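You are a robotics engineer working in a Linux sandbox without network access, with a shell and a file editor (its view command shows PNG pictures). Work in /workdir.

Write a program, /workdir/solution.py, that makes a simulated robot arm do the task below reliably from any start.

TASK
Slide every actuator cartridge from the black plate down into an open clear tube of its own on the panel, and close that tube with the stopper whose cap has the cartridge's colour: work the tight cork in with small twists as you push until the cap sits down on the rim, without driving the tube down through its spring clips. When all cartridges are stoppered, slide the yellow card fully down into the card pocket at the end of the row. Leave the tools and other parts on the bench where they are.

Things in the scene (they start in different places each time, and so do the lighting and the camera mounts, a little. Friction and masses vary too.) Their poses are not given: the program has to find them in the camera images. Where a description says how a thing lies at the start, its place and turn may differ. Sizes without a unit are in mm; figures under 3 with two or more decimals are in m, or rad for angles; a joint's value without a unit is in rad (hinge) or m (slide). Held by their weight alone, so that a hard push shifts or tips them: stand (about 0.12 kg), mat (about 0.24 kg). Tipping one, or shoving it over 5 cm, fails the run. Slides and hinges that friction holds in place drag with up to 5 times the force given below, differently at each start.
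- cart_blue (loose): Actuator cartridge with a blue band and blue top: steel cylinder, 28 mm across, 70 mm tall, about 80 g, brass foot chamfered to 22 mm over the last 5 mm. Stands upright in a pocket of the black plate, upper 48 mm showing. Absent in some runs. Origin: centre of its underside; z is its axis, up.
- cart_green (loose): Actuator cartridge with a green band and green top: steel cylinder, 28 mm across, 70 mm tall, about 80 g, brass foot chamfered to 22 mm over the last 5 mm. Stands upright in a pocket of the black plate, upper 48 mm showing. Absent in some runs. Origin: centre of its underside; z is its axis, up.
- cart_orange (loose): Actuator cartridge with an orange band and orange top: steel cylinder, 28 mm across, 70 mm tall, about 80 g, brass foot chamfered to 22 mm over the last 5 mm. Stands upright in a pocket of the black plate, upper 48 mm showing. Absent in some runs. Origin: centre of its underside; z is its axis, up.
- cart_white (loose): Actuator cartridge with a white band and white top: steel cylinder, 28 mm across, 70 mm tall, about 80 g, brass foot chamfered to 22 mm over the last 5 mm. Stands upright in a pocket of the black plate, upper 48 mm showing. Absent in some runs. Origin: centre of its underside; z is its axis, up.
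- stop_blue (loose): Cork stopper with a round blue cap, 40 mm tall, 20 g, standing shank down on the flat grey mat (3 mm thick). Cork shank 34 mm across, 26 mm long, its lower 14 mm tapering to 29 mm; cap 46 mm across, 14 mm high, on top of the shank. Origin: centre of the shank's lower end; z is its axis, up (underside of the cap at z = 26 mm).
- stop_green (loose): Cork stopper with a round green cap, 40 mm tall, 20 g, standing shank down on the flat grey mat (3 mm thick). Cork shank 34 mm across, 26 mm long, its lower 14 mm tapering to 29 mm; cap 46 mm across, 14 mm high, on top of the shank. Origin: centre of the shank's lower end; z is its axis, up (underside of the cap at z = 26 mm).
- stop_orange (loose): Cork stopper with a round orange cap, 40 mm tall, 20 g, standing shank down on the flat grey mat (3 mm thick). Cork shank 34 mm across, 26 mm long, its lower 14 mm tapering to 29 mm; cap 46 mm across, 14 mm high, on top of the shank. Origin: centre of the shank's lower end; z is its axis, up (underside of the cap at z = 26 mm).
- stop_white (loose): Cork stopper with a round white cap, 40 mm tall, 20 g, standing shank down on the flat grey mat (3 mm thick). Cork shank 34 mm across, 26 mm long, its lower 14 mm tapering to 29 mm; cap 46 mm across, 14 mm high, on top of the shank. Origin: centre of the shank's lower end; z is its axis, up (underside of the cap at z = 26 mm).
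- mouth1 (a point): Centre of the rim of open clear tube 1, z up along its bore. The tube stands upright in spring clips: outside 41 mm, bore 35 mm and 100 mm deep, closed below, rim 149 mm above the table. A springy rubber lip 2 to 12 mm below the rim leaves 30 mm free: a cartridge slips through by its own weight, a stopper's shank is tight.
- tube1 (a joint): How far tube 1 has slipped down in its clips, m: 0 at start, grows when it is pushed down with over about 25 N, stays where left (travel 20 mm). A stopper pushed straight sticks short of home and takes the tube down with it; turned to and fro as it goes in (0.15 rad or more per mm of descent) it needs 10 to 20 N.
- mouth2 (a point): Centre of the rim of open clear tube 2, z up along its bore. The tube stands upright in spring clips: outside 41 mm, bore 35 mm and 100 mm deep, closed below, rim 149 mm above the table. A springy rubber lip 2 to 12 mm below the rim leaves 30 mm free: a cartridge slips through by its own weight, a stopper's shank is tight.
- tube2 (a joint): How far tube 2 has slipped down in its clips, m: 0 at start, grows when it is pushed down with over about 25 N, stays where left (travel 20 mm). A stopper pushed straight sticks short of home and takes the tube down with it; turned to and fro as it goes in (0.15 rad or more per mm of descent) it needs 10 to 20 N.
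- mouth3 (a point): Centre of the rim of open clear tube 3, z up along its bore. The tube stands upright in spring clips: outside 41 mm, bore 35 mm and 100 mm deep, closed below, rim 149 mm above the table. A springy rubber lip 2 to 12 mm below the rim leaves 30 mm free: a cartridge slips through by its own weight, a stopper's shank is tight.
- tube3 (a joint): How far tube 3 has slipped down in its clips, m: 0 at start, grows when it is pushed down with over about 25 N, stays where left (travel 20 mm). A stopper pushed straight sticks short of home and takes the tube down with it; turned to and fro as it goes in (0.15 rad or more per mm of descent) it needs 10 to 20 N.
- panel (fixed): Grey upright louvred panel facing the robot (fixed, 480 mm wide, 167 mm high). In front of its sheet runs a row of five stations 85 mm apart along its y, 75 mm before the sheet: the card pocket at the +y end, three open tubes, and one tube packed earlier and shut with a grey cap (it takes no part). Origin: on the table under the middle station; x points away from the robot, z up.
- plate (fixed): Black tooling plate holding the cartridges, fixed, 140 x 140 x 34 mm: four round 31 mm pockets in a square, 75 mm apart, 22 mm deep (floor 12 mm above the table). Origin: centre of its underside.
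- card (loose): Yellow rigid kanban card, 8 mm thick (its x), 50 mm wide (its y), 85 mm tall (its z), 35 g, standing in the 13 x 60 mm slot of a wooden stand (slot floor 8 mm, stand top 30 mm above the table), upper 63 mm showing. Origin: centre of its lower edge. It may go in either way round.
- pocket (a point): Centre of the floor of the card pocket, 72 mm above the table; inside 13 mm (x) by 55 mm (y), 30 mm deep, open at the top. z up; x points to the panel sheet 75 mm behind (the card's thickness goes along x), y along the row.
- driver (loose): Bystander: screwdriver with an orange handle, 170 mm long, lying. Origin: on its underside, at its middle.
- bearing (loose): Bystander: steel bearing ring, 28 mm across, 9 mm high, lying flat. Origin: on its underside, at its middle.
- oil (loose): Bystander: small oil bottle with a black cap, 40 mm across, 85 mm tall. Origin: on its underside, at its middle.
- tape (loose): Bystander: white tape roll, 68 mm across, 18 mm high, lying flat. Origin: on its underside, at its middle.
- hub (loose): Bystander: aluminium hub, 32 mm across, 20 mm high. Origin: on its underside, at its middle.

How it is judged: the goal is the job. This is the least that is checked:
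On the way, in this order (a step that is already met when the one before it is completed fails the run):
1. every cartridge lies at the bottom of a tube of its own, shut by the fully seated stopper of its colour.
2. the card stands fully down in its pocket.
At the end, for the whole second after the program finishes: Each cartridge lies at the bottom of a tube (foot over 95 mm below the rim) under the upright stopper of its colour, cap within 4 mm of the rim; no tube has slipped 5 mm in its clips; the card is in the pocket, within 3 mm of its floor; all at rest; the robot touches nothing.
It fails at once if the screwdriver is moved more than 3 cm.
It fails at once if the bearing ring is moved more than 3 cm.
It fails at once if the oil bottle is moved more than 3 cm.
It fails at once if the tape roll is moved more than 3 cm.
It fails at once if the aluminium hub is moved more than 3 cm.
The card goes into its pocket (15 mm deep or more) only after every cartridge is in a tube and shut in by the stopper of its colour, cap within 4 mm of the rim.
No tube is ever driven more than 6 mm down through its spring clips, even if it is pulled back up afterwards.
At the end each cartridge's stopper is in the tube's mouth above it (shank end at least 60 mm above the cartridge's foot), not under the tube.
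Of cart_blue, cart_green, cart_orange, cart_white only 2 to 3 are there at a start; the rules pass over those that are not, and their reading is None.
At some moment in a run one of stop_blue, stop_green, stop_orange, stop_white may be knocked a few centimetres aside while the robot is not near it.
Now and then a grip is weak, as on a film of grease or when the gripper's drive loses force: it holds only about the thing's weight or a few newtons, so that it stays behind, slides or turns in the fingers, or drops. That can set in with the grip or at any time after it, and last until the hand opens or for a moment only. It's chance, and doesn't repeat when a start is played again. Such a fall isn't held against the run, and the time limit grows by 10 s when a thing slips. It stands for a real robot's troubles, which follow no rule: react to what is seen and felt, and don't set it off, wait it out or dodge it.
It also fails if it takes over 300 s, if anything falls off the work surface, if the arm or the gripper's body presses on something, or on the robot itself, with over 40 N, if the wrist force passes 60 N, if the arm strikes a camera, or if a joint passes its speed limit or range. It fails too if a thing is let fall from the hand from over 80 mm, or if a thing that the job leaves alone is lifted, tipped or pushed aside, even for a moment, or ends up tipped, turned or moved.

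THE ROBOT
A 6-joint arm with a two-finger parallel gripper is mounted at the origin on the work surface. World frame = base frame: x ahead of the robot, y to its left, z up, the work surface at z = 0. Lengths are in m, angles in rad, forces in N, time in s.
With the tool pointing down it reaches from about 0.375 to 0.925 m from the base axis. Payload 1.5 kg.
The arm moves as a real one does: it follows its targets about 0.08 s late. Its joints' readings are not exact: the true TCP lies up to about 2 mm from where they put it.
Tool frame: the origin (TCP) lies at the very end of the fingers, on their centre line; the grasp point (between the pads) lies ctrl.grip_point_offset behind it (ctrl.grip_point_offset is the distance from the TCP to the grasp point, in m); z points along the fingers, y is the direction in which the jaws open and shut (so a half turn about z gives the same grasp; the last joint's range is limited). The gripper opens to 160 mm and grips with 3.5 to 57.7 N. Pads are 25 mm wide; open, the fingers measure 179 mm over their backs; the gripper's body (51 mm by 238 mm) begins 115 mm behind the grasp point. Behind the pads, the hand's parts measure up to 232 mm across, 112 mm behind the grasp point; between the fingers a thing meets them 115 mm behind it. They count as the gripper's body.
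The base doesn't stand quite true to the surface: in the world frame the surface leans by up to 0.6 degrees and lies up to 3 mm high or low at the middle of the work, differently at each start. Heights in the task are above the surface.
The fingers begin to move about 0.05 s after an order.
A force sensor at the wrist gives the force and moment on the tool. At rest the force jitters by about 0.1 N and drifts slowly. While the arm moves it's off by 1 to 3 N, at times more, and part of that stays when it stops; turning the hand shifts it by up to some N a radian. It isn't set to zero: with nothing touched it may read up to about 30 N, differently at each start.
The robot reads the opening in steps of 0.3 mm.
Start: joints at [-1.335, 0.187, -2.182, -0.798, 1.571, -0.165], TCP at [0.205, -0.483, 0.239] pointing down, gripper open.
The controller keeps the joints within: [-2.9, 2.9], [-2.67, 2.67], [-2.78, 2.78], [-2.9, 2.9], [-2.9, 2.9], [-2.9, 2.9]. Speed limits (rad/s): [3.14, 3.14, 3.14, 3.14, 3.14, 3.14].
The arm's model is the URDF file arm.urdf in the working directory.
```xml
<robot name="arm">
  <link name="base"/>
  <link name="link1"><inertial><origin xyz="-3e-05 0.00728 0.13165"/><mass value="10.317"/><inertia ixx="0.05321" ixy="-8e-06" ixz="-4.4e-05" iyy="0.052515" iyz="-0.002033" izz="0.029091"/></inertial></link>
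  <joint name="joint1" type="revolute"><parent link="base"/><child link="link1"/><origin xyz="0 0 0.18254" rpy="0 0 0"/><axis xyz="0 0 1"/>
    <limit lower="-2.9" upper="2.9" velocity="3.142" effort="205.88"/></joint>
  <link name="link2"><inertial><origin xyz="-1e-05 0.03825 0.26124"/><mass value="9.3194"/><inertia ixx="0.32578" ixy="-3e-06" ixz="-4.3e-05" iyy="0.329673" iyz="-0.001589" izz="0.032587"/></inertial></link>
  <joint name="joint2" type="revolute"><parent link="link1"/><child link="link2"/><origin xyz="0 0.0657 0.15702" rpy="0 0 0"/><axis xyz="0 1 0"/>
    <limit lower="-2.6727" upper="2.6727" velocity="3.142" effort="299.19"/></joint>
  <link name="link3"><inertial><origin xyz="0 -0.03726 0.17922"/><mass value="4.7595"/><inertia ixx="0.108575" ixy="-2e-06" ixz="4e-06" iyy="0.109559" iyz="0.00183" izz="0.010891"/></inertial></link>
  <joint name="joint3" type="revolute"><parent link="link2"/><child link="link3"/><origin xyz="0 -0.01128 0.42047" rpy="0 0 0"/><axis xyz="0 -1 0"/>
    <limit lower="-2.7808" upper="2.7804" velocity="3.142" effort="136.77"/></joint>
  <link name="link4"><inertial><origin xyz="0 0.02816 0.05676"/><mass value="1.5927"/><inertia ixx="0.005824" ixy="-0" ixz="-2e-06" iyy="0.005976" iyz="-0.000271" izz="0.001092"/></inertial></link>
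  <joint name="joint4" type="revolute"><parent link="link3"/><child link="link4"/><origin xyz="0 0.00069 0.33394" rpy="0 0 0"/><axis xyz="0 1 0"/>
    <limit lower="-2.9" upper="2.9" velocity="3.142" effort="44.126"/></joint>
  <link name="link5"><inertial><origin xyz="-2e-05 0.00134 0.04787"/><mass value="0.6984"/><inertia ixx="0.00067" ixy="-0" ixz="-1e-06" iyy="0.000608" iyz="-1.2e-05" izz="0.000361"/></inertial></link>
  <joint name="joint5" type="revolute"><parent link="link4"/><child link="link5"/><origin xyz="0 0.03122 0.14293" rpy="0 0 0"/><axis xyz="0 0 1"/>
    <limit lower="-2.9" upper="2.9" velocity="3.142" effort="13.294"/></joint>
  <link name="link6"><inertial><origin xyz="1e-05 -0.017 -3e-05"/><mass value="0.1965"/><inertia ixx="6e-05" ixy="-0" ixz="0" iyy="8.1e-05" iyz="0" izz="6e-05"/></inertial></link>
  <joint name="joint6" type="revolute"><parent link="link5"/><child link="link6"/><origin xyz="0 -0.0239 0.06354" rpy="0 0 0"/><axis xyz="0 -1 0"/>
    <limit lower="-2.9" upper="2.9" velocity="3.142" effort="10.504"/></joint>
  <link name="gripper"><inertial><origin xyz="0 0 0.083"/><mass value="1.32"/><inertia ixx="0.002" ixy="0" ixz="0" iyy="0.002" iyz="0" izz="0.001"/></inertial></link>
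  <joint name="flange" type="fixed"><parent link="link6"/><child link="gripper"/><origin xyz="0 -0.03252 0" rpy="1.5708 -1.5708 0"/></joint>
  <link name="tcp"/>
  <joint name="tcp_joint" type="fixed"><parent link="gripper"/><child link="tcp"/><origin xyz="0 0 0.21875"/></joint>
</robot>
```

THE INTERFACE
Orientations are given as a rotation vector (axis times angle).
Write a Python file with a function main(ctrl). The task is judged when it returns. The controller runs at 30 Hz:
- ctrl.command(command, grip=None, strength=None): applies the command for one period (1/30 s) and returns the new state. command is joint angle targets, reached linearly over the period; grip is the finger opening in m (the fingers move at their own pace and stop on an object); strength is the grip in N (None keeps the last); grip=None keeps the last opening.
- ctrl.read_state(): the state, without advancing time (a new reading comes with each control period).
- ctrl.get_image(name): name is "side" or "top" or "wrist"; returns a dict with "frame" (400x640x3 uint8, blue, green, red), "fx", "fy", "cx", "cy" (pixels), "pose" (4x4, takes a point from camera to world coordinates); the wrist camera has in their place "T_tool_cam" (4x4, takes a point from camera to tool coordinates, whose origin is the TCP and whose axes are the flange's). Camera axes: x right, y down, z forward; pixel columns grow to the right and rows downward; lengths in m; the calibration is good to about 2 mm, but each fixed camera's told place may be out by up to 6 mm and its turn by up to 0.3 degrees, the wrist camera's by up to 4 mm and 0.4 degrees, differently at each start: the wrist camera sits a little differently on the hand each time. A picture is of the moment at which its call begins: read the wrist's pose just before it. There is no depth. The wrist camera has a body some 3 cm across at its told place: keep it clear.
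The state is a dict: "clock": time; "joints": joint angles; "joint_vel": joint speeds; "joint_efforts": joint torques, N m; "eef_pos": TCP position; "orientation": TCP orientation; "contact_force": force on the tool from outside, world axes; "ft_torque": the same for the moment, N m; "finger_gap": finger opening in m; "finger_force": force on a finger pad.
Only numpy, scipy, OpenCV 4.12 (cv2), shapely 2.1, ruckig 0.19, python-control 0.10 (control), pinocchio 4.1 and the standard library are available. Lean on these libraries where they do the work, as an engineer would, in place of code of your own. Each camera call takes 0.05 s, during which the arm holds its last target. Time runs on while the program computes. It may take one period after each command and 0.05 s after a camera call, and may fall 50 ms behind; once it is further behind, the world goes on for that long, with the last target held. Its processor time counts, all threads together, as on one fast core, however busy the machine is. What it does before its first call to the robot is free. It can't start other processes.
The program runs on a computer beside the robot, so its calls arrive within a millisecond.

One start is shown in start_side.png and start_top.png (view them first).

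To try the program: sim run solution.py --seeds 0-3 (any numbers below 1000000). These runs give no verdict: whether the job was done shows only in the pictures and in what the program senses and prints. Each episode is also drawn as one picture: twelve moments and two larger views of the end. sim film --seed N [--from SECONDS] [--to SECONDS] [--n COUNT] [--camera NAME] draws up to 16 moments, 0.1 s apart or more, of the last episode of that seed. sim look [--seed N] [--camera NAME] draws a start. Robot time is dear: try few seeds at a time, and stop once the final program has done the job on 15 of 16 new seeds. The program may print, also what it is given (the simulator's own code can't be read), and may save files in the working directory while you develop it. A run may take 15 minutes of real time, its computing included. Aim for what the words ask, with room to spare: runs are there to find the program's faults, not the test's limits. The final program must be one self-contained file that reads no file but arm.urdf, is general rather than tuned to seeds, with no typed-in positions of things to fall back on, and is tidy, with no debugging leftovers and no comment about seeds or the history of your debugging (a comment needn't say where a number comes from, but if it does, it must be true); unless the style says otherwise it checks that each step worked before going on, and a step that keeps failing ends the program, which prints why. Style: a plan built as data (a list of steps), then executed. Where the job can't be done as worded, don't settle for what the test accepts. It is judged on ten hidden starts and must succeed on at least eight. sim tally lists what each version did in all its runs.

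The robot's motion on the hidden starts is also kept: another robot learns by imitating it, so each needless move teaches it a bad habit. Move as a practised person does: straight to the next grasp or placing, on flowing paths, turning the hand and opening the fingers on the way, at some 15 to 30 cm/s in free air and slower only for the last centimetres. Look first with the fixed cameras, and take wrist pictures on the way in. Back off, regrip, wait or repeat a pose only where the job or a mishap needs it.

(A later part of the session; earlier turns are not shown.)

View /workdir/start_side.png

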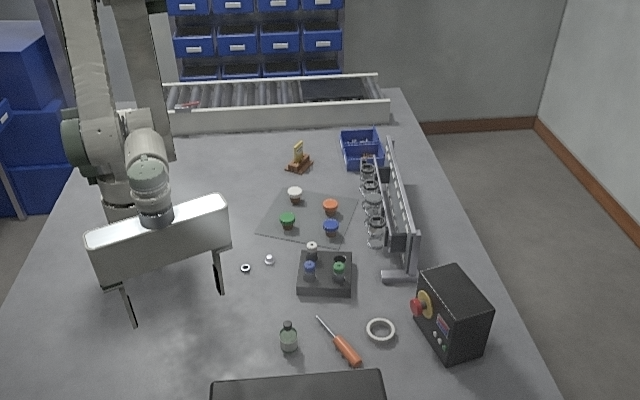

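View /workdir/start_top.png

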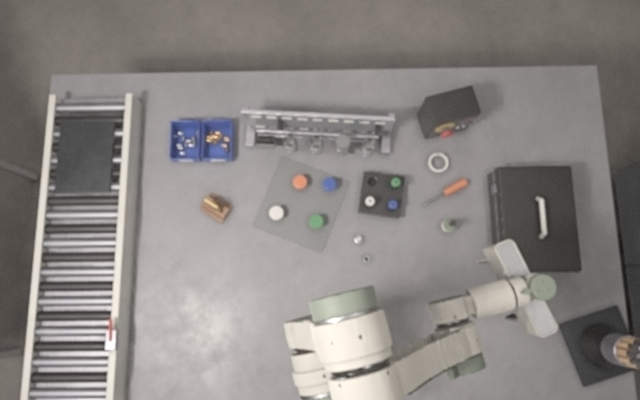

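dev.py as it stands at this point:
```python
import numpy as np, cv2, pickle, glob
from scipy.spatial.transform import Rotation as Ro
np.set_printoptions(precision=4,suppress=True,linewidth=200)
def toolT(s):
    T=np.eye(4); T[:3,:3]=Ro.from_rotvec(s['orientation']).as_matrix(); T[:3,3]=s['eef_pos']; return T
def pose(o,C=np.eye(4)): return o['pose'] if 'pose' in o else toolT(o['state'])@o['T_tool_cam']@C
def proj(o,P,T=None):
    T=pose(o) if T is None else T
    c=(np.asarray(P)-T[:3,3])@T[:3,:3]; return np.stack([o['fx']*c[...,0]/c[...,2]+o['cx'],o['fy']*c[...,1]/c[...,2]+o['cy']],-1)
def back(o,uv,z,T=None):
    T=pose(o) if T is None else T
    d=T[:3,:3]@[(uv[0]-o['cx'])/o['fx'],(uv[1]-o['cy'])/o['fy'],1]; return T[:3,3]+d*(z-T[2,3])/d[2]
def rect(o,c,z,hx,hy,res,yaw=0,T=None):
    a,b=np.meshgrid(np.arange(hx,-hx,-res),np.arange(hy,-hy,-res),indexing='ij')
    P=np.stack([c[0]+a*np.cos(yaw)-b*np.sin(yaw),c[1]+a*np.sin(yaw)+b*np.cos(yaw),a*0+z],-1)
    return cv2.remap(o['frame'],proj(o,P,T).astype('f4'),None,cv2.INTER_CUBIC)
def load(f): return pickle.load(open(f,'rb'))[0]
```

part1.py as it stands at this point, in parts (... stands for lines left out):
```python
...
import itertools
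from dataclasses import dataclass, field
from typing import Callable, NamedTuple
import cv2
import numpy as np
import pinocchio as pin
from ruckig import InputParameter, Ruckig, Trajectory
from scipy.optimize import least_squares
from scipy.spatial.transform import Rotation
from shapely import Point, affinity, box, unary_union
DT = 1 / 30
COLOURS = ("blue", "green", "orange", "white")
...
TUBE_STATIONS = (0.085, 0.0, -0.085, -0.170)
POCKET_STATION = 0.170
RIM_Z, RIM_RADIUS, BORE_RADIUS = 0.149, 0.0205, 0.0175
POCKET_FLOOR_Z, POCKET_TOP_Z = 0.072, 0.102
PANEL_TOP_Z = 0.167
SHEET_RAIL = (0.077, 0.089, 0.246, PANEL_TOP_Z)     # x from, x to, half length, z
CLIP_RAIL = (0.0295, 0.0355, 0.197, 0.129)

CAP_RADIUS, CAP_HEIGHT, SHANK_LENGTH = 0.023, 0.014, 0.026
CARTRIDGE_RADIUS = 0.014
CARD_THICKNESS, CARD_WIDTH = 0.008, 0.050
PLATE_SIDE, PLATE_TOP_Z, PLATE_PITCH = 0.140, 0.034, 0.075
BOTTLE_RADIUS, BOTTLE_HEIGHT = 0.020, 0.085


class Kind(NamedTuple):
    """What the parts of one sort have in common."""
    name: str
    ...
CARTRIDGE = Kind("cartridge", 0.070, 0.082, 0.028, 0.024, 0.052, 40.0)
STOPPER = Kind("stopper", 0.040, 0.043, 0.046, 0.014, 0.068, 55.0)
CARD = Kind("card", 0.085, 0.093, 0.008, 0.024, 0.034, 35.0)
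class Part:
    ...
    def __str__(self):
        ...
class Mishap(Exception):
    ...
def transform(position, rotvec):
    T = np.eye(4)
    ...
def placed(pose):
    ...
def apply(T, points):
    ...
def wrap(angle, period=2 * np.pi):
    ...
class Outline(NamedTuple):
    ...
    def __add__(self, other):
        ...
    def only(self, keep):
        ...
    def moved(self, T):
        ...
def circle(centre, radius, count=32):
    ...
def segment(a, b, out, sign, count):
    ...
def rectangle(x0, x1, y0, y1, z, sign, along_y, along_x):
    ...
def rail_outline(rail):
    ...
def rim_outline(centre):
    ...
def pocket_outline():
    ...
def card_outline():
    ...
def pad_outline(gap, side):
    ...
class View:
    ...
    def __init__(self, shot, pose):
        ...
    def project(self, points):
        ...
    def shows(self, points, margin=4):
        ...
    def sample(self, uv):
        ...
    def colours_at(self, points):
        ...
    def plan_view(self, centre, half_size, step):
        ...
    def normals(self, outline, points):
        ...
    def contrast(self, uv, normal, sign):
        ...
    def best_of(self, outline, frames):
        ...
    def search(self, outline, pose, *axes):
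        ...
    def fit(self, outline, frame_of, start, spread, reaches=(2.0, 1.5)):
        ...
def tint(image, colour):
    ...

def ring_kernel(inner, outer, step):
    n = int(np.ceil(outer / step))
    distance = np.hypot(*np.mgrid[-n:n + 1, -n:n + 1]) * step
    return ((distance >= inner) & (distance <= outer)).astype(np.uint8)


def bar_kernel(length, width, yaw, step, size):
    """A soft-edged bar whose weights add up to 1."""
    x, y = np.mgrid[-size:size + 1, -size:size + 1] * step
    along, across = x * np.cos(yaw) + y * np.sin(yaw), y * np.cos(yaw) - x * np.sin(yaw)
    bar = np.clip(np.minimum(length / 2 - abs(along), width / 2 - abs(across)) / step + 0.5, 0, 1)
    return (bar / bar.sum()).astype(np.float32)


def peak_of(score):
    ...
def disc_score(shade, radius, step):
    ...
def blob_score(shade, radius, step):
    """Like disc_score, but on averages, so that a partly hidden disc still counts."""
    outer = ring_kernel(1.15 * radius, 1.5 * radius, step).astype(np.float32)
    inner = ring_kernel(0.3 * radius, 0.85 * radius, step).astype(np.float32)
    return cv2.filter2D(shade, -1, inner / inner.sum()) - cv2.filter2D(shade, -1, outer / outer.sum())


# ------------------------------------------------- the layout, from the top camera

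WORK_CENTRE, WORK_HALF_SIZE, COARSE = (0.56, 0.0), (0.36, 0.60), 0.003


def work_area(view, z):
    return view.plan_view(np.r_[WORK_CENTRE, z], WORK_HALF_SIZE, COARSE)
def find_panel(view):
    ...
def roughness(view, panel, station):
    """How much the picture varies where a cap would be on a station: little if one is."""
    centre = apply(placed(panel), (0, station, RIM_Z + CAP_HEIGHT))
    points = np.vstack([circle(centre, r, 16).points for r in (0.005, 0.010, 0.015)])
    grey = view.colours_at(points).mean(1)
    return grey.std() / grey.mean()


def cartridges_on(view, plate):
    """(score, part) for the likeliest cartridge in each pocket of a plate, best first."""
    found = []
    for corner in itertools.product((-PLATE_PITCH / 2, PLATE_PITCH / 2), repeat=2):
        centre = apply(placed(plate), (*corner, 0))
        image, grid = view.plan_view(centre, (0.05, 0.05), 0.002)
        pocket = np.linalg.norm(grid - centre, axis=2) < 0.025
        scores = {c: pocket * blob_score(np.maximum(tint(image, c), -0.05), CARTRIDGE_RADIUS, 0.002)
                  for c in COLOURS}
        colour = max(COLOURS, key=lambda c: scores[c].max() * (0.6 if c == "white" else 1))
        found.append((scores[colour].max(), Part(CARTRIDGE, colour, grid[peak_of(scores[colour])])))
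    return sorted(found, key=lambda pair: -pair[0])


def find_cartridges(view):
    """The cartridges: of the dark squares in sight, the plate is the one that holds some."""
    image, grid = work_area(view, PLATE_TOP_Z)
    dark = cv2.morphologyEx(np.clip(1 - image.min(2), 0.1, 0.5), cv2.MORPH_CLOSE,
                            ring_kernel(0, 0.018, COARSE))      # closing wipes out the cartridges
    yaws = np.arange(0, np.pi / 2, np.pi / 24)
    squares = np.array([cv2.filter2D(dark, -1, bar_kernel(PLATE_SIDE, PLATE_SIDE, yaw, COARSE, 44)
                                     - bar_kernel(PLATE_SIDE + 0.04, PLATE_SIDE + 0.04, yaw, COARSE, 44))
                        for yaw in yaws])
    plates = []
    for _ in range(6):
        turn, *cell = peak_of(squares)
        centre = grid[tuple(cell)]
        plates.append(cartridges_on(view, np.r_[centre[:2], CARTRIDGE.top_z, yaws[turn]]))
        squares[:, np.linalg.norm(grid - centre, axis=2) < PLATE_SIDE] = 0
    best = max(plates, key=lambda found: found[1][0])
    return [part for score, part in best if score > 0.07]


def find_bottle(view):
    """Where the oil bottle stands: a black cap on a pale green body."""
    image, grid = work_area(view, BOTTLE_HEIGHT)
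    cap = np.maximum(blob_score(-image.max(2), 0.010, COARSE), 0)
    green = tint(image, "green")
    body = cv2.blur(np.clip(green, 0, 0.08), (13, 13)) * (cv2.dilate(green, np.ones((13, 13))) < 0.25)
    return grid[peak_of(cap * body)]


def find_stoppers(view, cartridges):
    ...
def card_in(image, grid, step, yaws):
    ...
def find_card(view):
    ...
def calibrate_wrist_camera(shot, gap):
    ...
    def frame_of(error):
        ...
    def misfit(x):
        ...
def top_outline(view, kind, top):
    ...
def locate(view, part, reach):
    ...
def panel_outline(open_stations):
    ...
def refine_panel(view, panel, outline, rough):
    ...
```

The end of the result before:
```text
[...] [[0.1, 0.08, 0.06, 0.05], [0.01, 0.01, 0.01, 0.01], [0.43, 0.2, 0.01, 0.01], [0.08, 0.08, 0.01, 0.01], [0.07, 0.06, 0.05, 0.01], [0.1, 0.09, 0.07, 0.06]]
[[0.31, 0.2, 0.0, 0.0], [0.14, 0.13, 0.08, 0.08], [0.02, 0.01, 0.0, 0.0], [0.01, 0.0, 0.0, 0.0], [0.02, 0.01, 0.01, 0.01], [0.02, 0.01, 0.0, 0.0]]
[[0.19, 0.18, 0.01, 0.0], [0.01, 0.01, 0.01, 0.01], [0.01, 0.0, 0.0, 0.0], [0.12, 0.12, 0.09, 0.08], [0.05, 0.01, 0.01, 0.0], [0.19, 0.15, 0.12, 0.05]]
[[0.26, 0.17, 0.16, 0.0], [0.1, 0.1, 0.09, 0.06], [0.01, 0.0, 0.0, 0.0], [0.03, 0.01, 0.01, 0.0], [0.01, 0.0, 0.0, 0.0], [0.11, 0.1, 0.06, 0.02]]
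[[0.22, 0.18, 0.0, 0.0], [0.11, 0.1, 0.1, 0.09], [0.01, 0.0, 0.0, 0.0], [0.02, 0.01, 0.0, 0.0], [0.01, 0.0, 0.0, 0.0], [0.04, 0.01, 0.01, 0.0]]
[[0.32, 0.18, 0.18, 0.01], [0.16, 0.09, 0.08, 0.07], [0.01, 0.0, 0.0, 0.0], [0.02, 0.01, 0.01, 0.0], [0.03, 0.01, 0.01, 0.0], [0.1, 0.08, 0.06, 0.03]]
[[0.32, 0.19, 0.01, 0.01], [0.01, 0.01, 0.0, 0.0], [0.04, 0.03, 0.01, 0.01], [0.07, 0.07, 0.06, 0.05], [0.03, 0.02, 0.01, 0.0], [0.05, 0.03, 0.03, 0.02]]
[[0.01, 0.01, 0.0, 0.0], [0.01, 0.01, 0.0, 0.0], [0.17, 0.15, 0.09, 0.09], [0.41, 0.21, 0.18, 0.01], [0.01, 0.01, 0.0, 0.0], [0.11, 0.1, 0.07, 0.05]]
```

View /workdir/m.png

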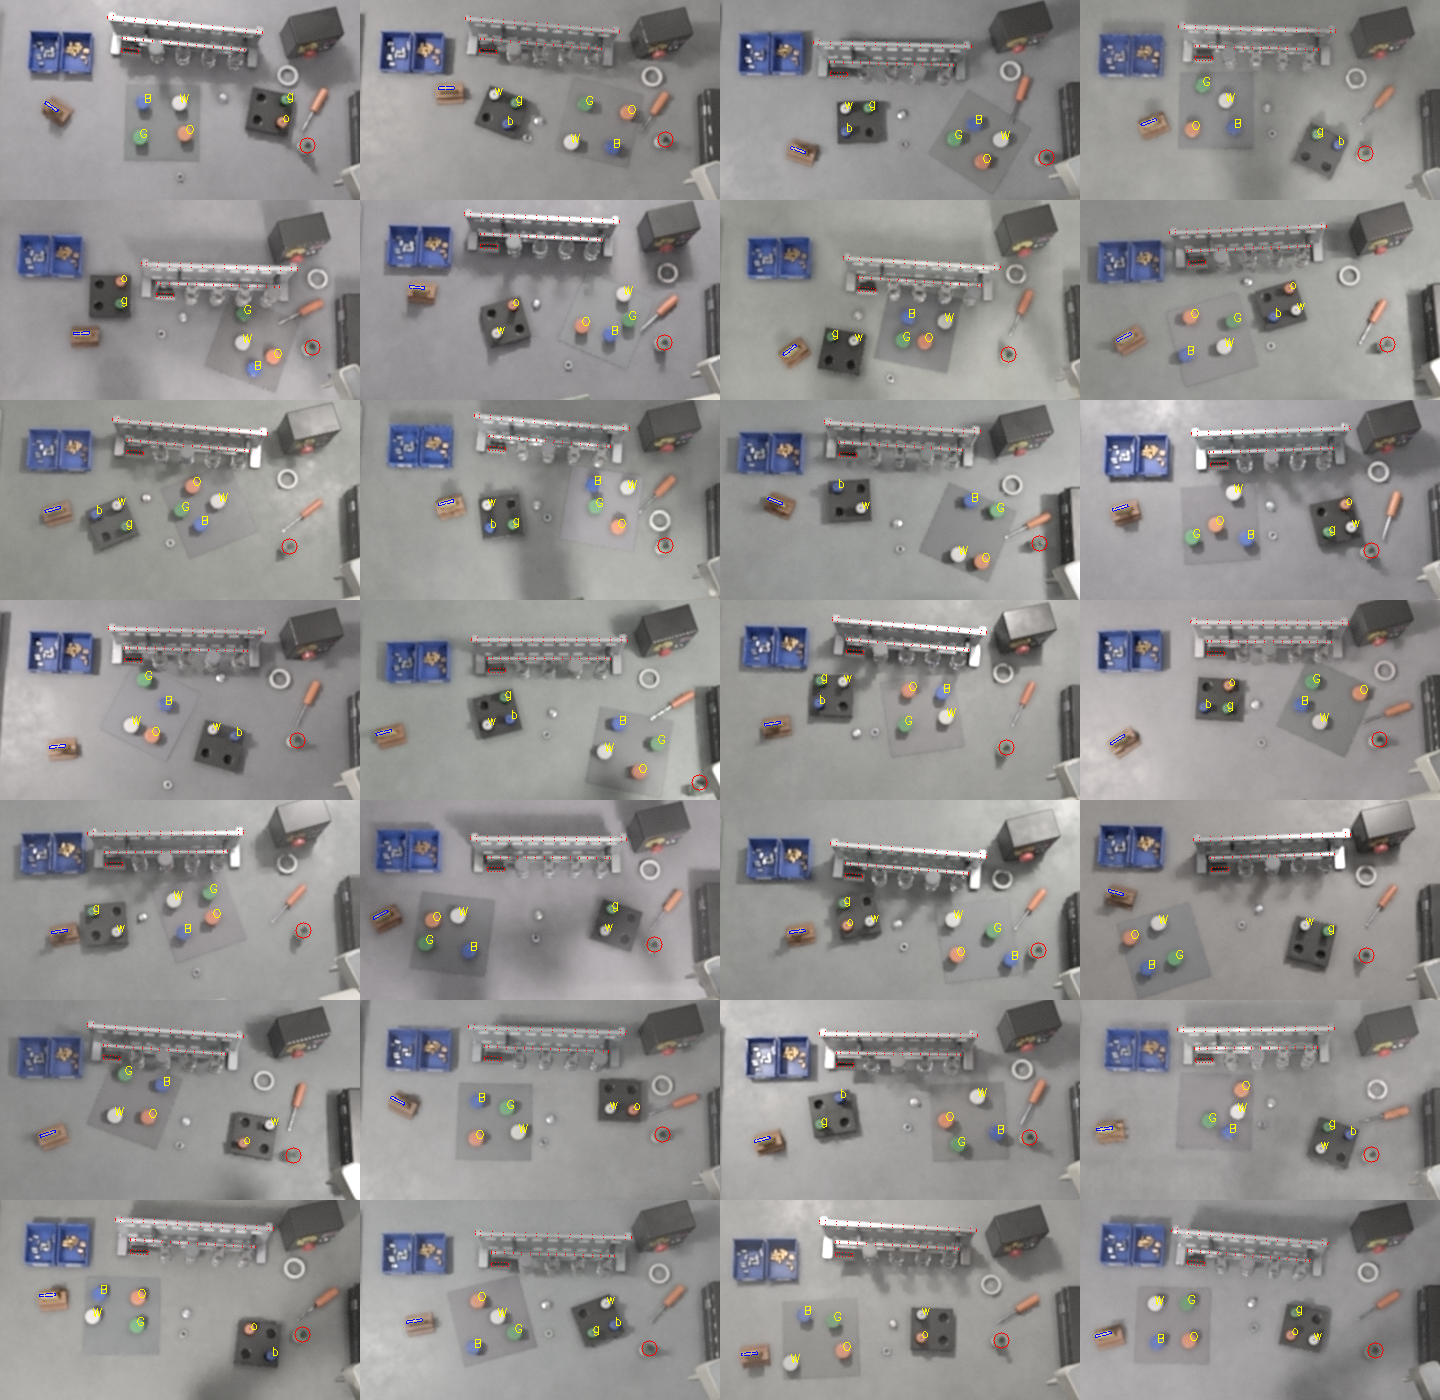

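```bash
cd /workdir; python3 - <<'E'
s=open('part1.py').read()
s=s.replace("np.clip(1 - image.min(2), 0.1, 0.5)","np.clip(1 - image.max(2), 0.1, 0.5)")
s=s.replace('''        plates.append(cartridges_on(view, np.r_[centre[:2], CARTRIDGE.top_z, yaws[turn]]))
''','''        found = cartridges_on(view, np.r_[centre[:2], CARTRIDGE.top_z, yaws[turn]])
        plates.append((squares.max() * found[1][0], found))
''').replace("best = max(plates, key=lambda found: found[1][0])","_, best = max(plates, key=lambda plate: plate[0])").replace("range(6):\n        turn","range(5):\n        turn")
open('part1.py','w').write(s)
E
sed -i 's/^    return \[part for score, part in best/    print(np.array([p[0]*100 for p in plates]).round(2),[(p.colour,round(float(s),2)) for s,p in best])\n&/' part1.py; python3 t6.py; sed -i '/print(np.array(\[p/d' part1.py
```

```text
[1.62 0.12 0.03 0.42 0.86] [('green', 0.21), ('orange', 0.19), ('green', 0.01), ('green', 0.01)]
[1.92 0.31 0.08 0.02 0.3 ] [('white', 0.41), ('blue', 0.23), ('green', 0.2), ('green', 0.01)]
[0.09 2.16 0.03 0.02 0.34] [('white', 0.44), ('green', 0.25), ('blue', 0.24), ('green', 0.0)]
[0.09 0.04 1.09 0.07 0.3 ] [('green', 0.19), ('blue', 0.19), ('green', 0.01), ('green', 0.0)]
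[1.78 0.03 0.2  0.07 0.05] [('orange', 0.2), ('green', 0.16), ('green', 0.01), ('blue', 0.01)]
[1.67 0.62 0.07 0.12 0.65] [('white', 0.32), ('orange', 0.2), ('green', 0.01), ('green', 0.0)]
[1.84 0.04 0.23 0.04 0.29] [('white', 0.22), ('green', 0.14), ('green', 0.01), ('green', 0.0)]
[1.77 0.4  0.05 0.34 0.44] [('white', 0.37), ('blue', 0.21), ('orange', 0.2), ('orange', 0.01)]
[0.1  1.39 0.36 0.37 0.66] [('white', 0.32), ('blue', 0.2), ('green', 0.14), ('green', 0.01)]
[0.05 2.12 0.07 0.02 0.44] [('white', 0.4), ('blue', 0.26), ('green', 0.24), ('green', 0.01)]
[2.11 0.44 0.07 0.57 0.22] [('white', 0.31), ('blue', 0.2), ('green', 0.01), ('green', 0.01)]
[0.1  1.31 0.04 0.79 0.06] [('green', 0.21), ('white', 0.15), ('orange', 0.14), ('orange', 0.01)]
[1.76 0.26 0.08 0.06 0.51] [('white', 0.35), ('blue', 0.18), ('green', 0.01), ('green', 0.01)]
[2.49 0.11 0.27 0.31 0.07] [('white', 0.36), ('blue', 0.23), ('green', 0.17), ('orange', 0.01)]
[1.94 0.05 0.22 0.75 0.55] [('white', 0.32), ('blue', 0.21), ('green', 0.18), ('green', 0.01)]
[0.1  0.06 1.77 0.07 0.04] [('green', 0.21), ('orange', 0.2), ('blue', 0.2), ('green', 0.01)]
[0.03 1.1  0.2  0.38 0.27] [('white', 0.34), ('green', 0.16), ('green', 0.01), ('green', 0.0)]
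[1.87 0.06 0.02 0.02 0.23] [('white', 0.28), ('green', 0.21), ('orange', 0.0), ('green', 0.0)]
[0.05 1.02 1.21 1.04 0.26] [('white', 0.32), ('orange', 0.2), ('green', 0.15), ('green', 0.01)]
[2.13 0.04 0.9  0.31 0.58] [('white', 0.38), ('green', 0.21), ('orange', 0.01), ('orange', 0.01)]
[0.09 1.06 0.24 0.28 0.35] [('white', 0.43), ('orange', 0.2), ('blue', 0.01), ('orange', 0.01)]
[2.08 0.07 0.03 0.03 0.03] [('white', 0.31), ('orange', 0.2), ('green', 0.0), ('orange', 0.0)]
[0.1  1.55 0.03 0.04 0.67] [('blue', 0.19), ('green', 0.18), ('green', 0.01), ('orange', 0.0)]
[1.72 0.03 0.03 0.11 0.31] [('white', 0.26), ('blue', 0.17), ('green', 0.16), ('green', 0.0)]
[0.05 1.47 0.07 0.04 0.04] [('orange', 0.22), ('blue', 0.18), ('green', 0.0), ('green', 0.0)]
[1.8  0.03 0.09 0.07 0.07] [('white', 0.32), ('blue', 0.18), ('green', 0.18), ('blue', 0.01)]
[0.04 1.55 0.27 0.13 0.13] [('white', 0.32), ('orange', 0.19), ('green', 0.01), ('green', 0.01)]
[0.13 0.05 1.61 0.08 0.05] [('white', 0.41), ('orange', 0.21), ('green', 0.18), ('blue', 0.01)]
```

```bash
cd /workdir; cat > t7.py <<'E'
from part1 import *
from dev import load,glob,toolT
for f in sorted(glob.glob('data/[sp]*')):
    L=load(f); v=View(L[0],L[0]['pose']); image,grid=work_area(v,.082)
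    k=ring_kernel(.019,.028,COARSE).astype('f4'); ring=cv2.filter2D(image.max(2),-1,k/k.sum())
    ki=ring_kernel(.003,.010,COARSE).astype('f4'); line=''
    for c in COLOURS:
        t=tint(image,c); s=cv2.filter2D(t,-1,ki/ki.sum())-np.maximum(cv2.dilate(t,ring_kernel(.024,.027,COARSE)),0); s[ring>.9]=0
        line+=' | '+c[0]
        for _ in range(2):
            p=peak_of(s); line+=f' {s[p]:.2f}({ring[p]:.2f})' + (f'[{grid[p][0]:.2f},{grid[p][1]:.2f}]' if s[p]>.05 else ' '*11); s[np.linalg.norm(grid-grid[p],axis=2)<.04]=0
    print(line)
E
python3 t7.py
```

```text
 | b 0.00(0.90)            0.00(0.81)            | g 0.31(0.59)[0.55,-0.34] 0.06(0.88)[0.40,-0.39] | o 0.27(0.53)[0.48,-0.32] 0.15(0.66)[0.71,-0.42] | w 0.02(0.85)            0.01(0.70)           
 | b 0.32(0.62)[0.47,0.09] 0.01(0.68)            | g 0.29(0.58)[0.54,0.06] 0.03(0.89)            | o 0.14(0.74)[0.72,-0.41] 0.00(0.61)            | w 0.37(0.65)[0.57,0.13] 0.06(0.81)[0.69,-0.08]
 | b 0.36(0.65)[0.44,0.16] 0.00(0.69)            | g 0.38(0.61)[0.51,0.08] 0.03(0.83)            | o 0.10(0.88)[0.71,0.36] 0.02(0.66)            | w 0.41(0.64)[0.51,0.16] 0.06(0.87)[0.62,-0.22]
 | b 0.27(0.76)[0.41,-0.27] 0.00(0.90)            | g 0.30(0.69)[0.44,-0.21] 0.01(0.83)            | o 0.19(0.88)[0.71,-0.42] 0.07(0.84)[0.71,0.36] | w 0.06(0.90)[0.70,-0.24] 0.04(0.90)           
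 | b 0.00(0.90)            0.00(1.47)            | g 0.24(0.47)[0.55,0.17] 0.17(0.76)[0.52,-0.23] | o 0.29(0.60)[0.62,0.17] 0.09(0.72)[0.72,0.36] | w 0.07(0.87)[0.56,-0.15] 0.02(0.86)           
 | b 0.01(0.89)            0.00(0.73)            | g 0.02(0.89)            0.01(0.75)            | o 0.31(0.69)[0.51,0.08] 0.12(0.65)[0.72,-0.42] | w 0.28(0.62)[0.42,0.14] 0.05(0.82)[0.72,0.23]
 | b 0.01(0.78)            0.01(0.83)            | g 0.22(0.48)[0.42,0.22] 0.01(0.89)            | o 0.10(0.73)[0.70,0.36] 0.04(0.90)            | w 0.17(0.46)[0.41,0.15] 0.12(0.85)[0.55,0.02]
 | b 0.30(0.63)[0.49,-0.06] 0.01(0.62)            | g 0.00(0.89)            0.00(0.63)            | o 0.30(0.69)[0.58,-0.11] 0.07(0.80)[0.70,0.35] | w 0.33(0.63)[0.51,-0.13] 0.06(0.85)[0.71,0.24]
 | b 0.29(0.72)[0.48,0.28] 0.01(0.70)            | g 0.21(0.67)[0.44,0.18] 0.00(1.43)            | o 0.15(0.90)[0.71,-0.41] 0.00(0.88)            | w 0.28(0.70)[0.51,0.21] 0.15(0.88)[0.70,0.21]
 | b 0.37(0.67)[0.43,0.17] 0.02(0.66)            | g 0.35(0.56)[0.44,0.09] 0.03(0.79)            | o 0.17(0.83)[0.71,-0.41] 0.01(0.70)            | w 0.36(0.64)[0.50,0.18] 0.03(0.88)           
 | b 0.28(0.62)[0.59,0.19] 0.03(0.85)            | g 0.00(1.33)            0.00(1.33)            | o 0.07(0.81)[0.71,0.36] 0.01(0.89)            | w 0.26(0.51)[0.52,0.11] 0.02(0.86)           
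 | b 0.01(0.59)            0.01(0.68)            | g 0.32(0.52)[0.43,-0.22] 0.05(0.88)[0.37,-0.34] | o 0.29(0.59)[0.52,-0.27] 0.13(0.70)[0.71,-0.42] | w 0.29(0.51)[0.45,-0.29] 0.03(0.87)           
 | b 0.26(0.65)[0.43,-0.16] 0.01(0.90)            | g 0.00(0.56)            0.00(1.31)            | o 0.11(0.77)[0.70,-0.40] 0.06(0.89)[0.70,0.37] | w 0.31(0.62)[0.45,-0.09] 0.17(0.90)[0.62,-0.11]
 | b 0.35(0.60)[0.49,0.09] 0.01(0.53)            | g 0.25(0.60)[0.57,0.11] 0.00(0.85)            | o 0.06(0.90)[0.70,0.35] 0.01(0.89)            | w 0.32(0.53)[0.48,0.17] 0.04(0.85)           
 | b 0.32(0.58)[0.51,0.25] 0.02(0.79)            | g 0.26(0.61)[0.59,0.25] 0.00(1.40)            | o 0.15(0.65)[0.71,-0.42] 0.10(0.85)[0.71,0.35] | w 0.28(0.61)[0.59,0.17] 0.06(0.77)[0.70,0.19]
 | b 0.29(0.69)[0.50,0.17] 0.00(0.90)            | g 0.33(0.60)[0.50,0.10] 0.00(0.78)            | o 0.31(0.66)[0.57,0.09] 0.08(0.87)[0.71,0.37] | w 0.08(0.90)[0.67,-0.26] 0.05(0.83)[0.66,-0.19]
 | b 0.02(0.87)            0.01(0.89)            | g 0.24(0.71)[0.49,0.27] 0.01(0.68)            | o 0.15(0.80)[0.70,-0.41] 0.02(0.86)            | w 0.30(0.66)[0.42,0.19] 0.03(0.83)           
 | b 0.21(0.87)[0.37,0.20] 0.01(0.72)            | g 0.31(0.56)[0.50,-0.27] 0.24(0.80)[0.39,0.33] | o 0.01(0.90)            0.00(0.81)            | w 0.23(0.62)[0.43,-0.24] 0.00(1.23)           
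 | b 0.01(0.89)            0.01(0.89)            | g 0.21(0.58)[0.55,0.19] 0.03(0.89)            | o 0.29(0.63)[0.47,0.18] 0.19(0.65)[0.71,-0.41] | w 0.27(0.61)[0.49,0.11] 0.02(0.83)           
 | b 0.02(0.89)            0.01(0.61)            | g 0.32(0.68)[0.43,-0.23] 0.01(0.84)            | o 0.16(0.65)[0.71,-0.41] 0.07(0.89)[0.71,0.36] | w 0.33(0.65)[0.44,-0.16] 0.02(0.74)           
 | b 0.01(0.90)            0.01(0.83)            | g 0.09(0.90)[0.64,0.17] 0.00(1.46)            | o 0.30(0.77)[0.42,-0.22] 0.07(0.89)[0.71,0.36] | w 0.37(0.83)[0.47,-0.30] 0.04(0.78)           
 | b 0.00(0.66)            0.00(0.91)            | g 0.03(0.84)            0.00(0.91)            | o 0.30(0.60)[0.50,-0.29] 0.07(0.88)[0.70,0.37] | w 0.26(0.58)[0.51,-0.21] 0.06(0.85)[0.20,-0.60]
 | b 0.25(0.77)[0.55,0.20] 0.01(0.69)            | g 0.27(0.71)[0.47,0.26] 0.16(0.90)[0.39,-0.18] | o 0.16(0.80)[0.71,-0.41] 0.02(0.60)            | w 0.02(0.76)            0.01(0.80)           
 | b 0.25(0.62)[0.42,-0.29] 0.00(0.85)            | g 0.24(0.57)[0.45,-0.22] 0.00(1.07)            | o 0.08(0.87)[0.70,0.36] 0.03(0.88)            | w 0.20(0.59)[0.37,-0.20] 0.02(0.88)           
 | b 0.25(0.51)[0.35,-0.29] 0.01(0.48)            | g 0.09(0.83)[0.41,-0.38] 0.01(0.88)            | o 0.34(0.64)[0.43,-0.22] 0.01(0.77)            | w 0.00(1.01)            0.00(1.01)           
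 | b 0.26(0.60)[0.46,-0.25] 0.01(0.68)            | g 0.27(0.57)[0.43,-0.18] 0.01(0.73)            | o 0.15(0.90)[0.72,-0.41] 0.05(0.90)            | w 0.27(0.59)[0.53,-0.22] 0.08(0.83)[0.65,-0.28]
 | b 0.02(0.89)            0.01(0.70)            | g 0.00(1.36)            0.00(1.36)            | o 0.28(0.67)[0.44,-0.09] 0.14(0.71)[0.72,-0.41] | w 0.24(0.69)[0.51,-0.09] 0.00(1.36)           
 | b 0.01(0.54)            0.00(0.99)            | g 0.27(0.64)[0.49,-0.14] 0.05(0.85)            | o 0.31(0.70)[0.41,-0.13] 0.01(0.74)            | w 0.37(0.65)[0.40,-0.20] 0.00(0.99)
```

```bash
cd /workdir; python3 - <<'E'
s=open('part1.py').read()
a=s.index('def cartridges_on'); b=s.index('def find_bottle')
s=s[:a]+'''def fit_the_plate(parts):
    """Whether parts of different colours stand as the plate's pockets would hold them."""
    gaps = sorted(np.linalg.norm(a.top - b.top) for a, b in itertools.combinations(parts, 2))
    patterns = ([1], [2 ** 0.5]) if len(parts) == 2 else ([1, 1, 2 ** 0.5],)
    return (len({part.colour for part in parts}) == len(parts)
            and any(np.allclose(gaps, PLATE_PITCH * np.array(p), atol=0.009) for p in patterns))


def find_cartridges(view):
    """The best group of small coloured discs on a dark ground that fits the plate."""
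    image, grid = work_area(view, CARTRIDGE.top_z)
    darkness = 1.1 - ring_mean(image.max(2), 0.019, 0.028, COARSE)
    candidates = []
    for colour in COLOURS:
        shade = tint(image, colour)
        around = cv2.dilate(shade, ring_kernel(0.024, 0.027, COARSE))
        score = (ring_mean(shade, 0.003, 0.010, COARSE) - np.maximum(around, 0) - 0.1) * (darkness > 0.1)
        for _ in range(3):
            peak = peak_of(score)
            if score[peak] > 0:
                candidates.append((score[peak] * darkness[peak], Part(CARTRIDGE, colour, grid[peak])))
            score[np.linalg.norm(grid - grid[peak], axis=2) < 0.04] = 0
    groups = [tuple(zip(*group)) for size in (2, 3) for group in itertools.combinations(candidates, size)]
    groups = [(sum(scores), parts) for scores, parts in groups if fit_the_plate(parts)]
    return list(max(groups, key=lambda group: group[0], default=(0, ()))[1])


'''+s[b:]
a=s.index('    outer = ring_kernel(1.15'); b=s.index('# ------------------------------------------------- the layout')
s=s[:a]+'''    return (ring_mean(shade, 0.3 * radius, 0.85 * radius, step)
            - ring_mean(shade, 1.15 * radius, 1.5 * radius, step))


'''+s[b:]
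s=s.replace('''def bar_kernel(''','''def ring_mean(shade, inner, outer, step):
    kernel = ring_kernel(inner, outer, step).astype(np.float32)
    return cv2.filter2D(shade, -1, kernel / kernel.sum())


def bar_kernel(''')
s=s.replace("PLATE_SIDE, PLATE_TOP_Z, PLATE_PITCH = 0.140, 0.034, 0.075","PLATE_PITCH = 0.075")
open('part1.py','w').write(s)
E
cat > t8.py <<'E'
from part1 import *
from dev import load,glob,toolT
import time
np.set_printoptions(precision=4,suppress=True,linewidth=200)
for f in sorted(glob.glob('data/[sp]*')):
    L=load(f); v=View(L[0],L[0]['pose']); cs=find_cartridges(v); print(''.join(c.colour[0] for c in cs),end=' ')
    if '/p' not in f: continue
    print(); p=find_panel(v); ss=find_stoppers(v,cs); cd=find_card(v); C,_=calibrate_wrist_camera(L[2],L[2]['state']['finger_gap'])
    op=sorted(TUBE_STATIONS,key=lambda s:roughness(v,p,s))[1:]
    for i in (5,6,7,8,9,10):
        o=L[i]; w=View(o,toolT(o['state'])@C); ol=panel_outline(op); ol=ol.only(w.shows(apply(placed(p),ol.points))); t=time.process_time()
        q,a=refine_panel(w,p,ol,True); print(i,(q-p)*1e3,round(a,2),len(ol.sign),round(time.process_time()-t,3))
    for s in cs+ss+[cd]:
        line=str(s)
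        for o in L[3:]:
            w=View(o,toolT(o['state'])@C)
            if w.shows(s.top,20) and w.project(s.top)[1]<215:
                t=time.process_time(); q=locate(w,s,.05 if s.kind is STOPPER else .02); t=time.process_time()-t
                line+=' '+('None' if q is None else str(((q[:2]-s.top[:2])*1e3).round(1))+(f'{q[3]-s.yaw:.2f}' if s.kind is CARD else ''))
        print(line,round(t,3))
E
OMP_NUM_THREADS=1 python3 t8.py
```

```text
go 
5 [ 1.4749 -2.7523  2.2537 -7.638 ] 0.57 202 0.075
6 [ 0.6992 -1.7761  0.7217 -4.7951] 0.62 276 0.092
7 [ 0.7544 -1.5385  0.5439 -3.3962] 0.71 276 0.099
8 [ 1.1471 -1.1318  0.8567 -3.1759] 0.62 276 0.091
9 [ 0.686  -1.0553  0.6635 -3.3652] 0.6 276 0.099
10 [-0.3181 -1.4784  0.3968 -3.0938] 0.53 276 0.094
green cartridge [-0.6 -2.7] [-1.   0.8] [-1.5  1.3] [-2.5  3. ] [-1.7  3.9] [-1.8  1.7] 0.017
orange cartridge [-1.6 -0.4] [-2.3  2.6] [-2.2  4.3] [-2.2  4.5] 0.014
blue stopper [2.4 4.2] [2.2 9.7] [-1.2  7.5] [-2.   8.6] None [-1.6  3.5] [-0.6  4. ] [0.3 4.9] [1.6 5.2] 0.016
green stopper [2.8 3.5] [-0.5  4.1] [-0.  3.] 0.015
orange stopper [2.7 3.9] [2.1 4.4] 0.015
white stopper [-0.6  3. ] [-1.4  3.5] [-3.   3.4] [-2.9  3.6] [-3.9  2.1] [-3.3  2.5] [-1.6  3.5] 0.016
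yellow card [3.6 9.1]0.02 [1.3 8.6]0.01 [1.2 4.5]-0.01 [1.5 5.8]0.00 [2.6 8.2]0.01 0.039
bgw 
5 [-10.9299  -4.5661   5.7738 -25.0431] 0.4 141 0.054
6 [-8.6717  3.2104  6.2081  0.3995] 0.34 276 0.093
7 [-6.5243 -1.9267 -1.8093 -1.794 ] 0.55 276 0.077
8 [-6.8295 -1.2913 -1.7014 -1.2012] 0.5 276 0.093
9 [-7.3778  0.1064 -1.8688  1.4236] 0.49 276 0.082
10 [-8.2173 -0.9191 -1.1275 -0.6461] 0.5 250 0.085
blue cartridge [-4.9 -1.3] [-3.4  0.1] [-6.3  0.4] [-5.6 -1.4] [-4.1 -1.4] 0.013
green cartridge [-5.2 -1.9] [-5.6 -0.1] [-7.   0.3] [-6.   0.4] [-8.8 -0.1] [-7.7 -1.4] [-6.3 -1.1] 0.015
white cartridge [-3.2 -3.5] [-3.  -1.7] [-4.4 -1.7] [-3.8 -1.9] [-5.7 -0.3] [-8.5 -4.7] [-6.1 -2.4] [-5.2 -2.7] [-3.8 -3.1] 0.015
blue stopper [-2.3  2.7] [-5.7  2.1] [-5.2  3.8] 0.017
green stopper [-3.7 -1.8] [-5.5 -0.2] [-4.8  1.5] [-5.9  2.4] [-4.4  2.6] [-8.2  2.3] [-7.4 -0.5] [-6.3  0.9] 0.017
orange stopper [-4.2 -0.2] [-5.9 -0.3] [-5.2  2.1] [-6.6  3.4] [-5.5  3.7] [-8.7  1.4] [-6.2  1.7] 0.016
white stopper [-4.9 -1.6] [-4.7  0.1] 0.017
yellow card [-3.5 -0.9]-0.00 [-3.8  0.6]0.00 [-5.   0.1]0.04 [-4.3 -0.3]0.04 [-7.9  0.6]0.05 [-6.8  0.6]0.03 [-7.6  0.9]0.01 [-8.6 -1.2]0.03 [-7.9 -1.9]0.03 [-7.2 -0.4]0.04 [-5.9 -2.2]0.03 0.04
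bgw 
5 [ 4.907   1.2661 -0.248  -2.9847] 0.47 276 0.056
6 [ 4.0999  2.6592 -2.6041 -1.0285] 0.44 276 0.055
7 [ 4.2901  2.4649 -1.7364 -0.0793] 0.41 276 0.055
8 [ 5.3113  2.949  -5.2838  5.9474] 0.37 276 0.056
9 [ 4.9078  4.0506 -4.5445  4.5902] 0.29 276 0.057
10 [ 4.4429  3.9175 -2.6867  0.7509] 0.34 276 0.058
blue cartridge [1.3 4.3] [1.  2.3] [2.1 2.6] 0.011
green cartridge [ 5.6 -0.5] [ 5.1 -0.2] [4.1 1.3] [2.1 1. ] [3.1 0.4] [ 5.7 -0.7] 0.012
white cartridge [ 6.8 -0.6] [6.5 0. ] [5.4 1. ] [3.7 2.3] [4.1 0.2] [4.5 0.3] [ 6.1 -0. ] 0.011
blue stopper [ 4.2 -3.2] [ 1.2 -1.1] [3.4 2.9] [4.2 3. ] 0.014
green stopper [5.7 3.2] [3.2 1.1] [-0.3  0.1] 0.012
orange stopper [ 6.3 -2.1] [6.1 1.4] 0.011
white stopper [ 4.5 -3.3] [3.6 0.2] [3.5 1.6] 0.012
yellow card [0.7 4.8]0.03 [0.3 4.7]0.02 0.027
bg 
5 [  4.2662   3.1266   1.4646 -13.9049] 0.47 191 0.048
6 [  3.4678   5.152   -3.3142 -12.2629] 0.36 276 0.058
7 [  3.4514   6.0026  -5.2246 -13.3481] 0.41 276 0.058
8 [  3.853    4.9075   0.3292 -11.6956] 0.48 276 0.056
9 [  3.4301   4.8244   0.0136 -11.0837] 0.49 276 0.057
10 [  2.4944   4.6895  -0.2077 -10.562 ] 0.49 253 0.056
blue cartridge [2.7 3. ] [0.3 4.6] [-0.3  4.3] 0.01
green cartridge [3.3 4.2] [1.  5.4] [0.2 5.9] 0.009
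blue stopper [ 1.6 10.5] [-0.9  9.4] [-4.5  1.5] None [1.3 5.6] 0.012
green stopper [6.3 3.1] [5.5 4.4] [3.6 7.8] [3.4 9. ] [5.4 5.5] [ 0.9 10. ] [-0.2  7.5] [2.7 4.8] [2.6 4.4] [3.1 0.3] [ 3.9 -1.2] [3.1 3.2] [5.3 7.5] [5.8 4.1] 0.012
orange stopper [4.7 6.2] [4.1 6.3] [1.3 5.7] [0.3 5. ] [0.8 5.4] [1.8 5.9] [2.8 8. ] 0.013
white stopper [6.7 3.8] [5.9 4.2] [3.6 4.8] [4. 5.] [3.1 3. ] [4.  3.6] [5.6 4.4] 0.015
yellow card [3.1 8.6]-0.00 [3.8 7.6]0.01 [3.3 6.8]0.01 [2.3 5.1]0.00 [2.7 6. ]0.01 [3.8 7.8]0.00 [4.4 8.3]-0.01 0.027
go ow gw bow bgw bgw bw gow bw bgw bgw bgo gw gw gow gw ow ow bg bgw bo bgw ow gow
```

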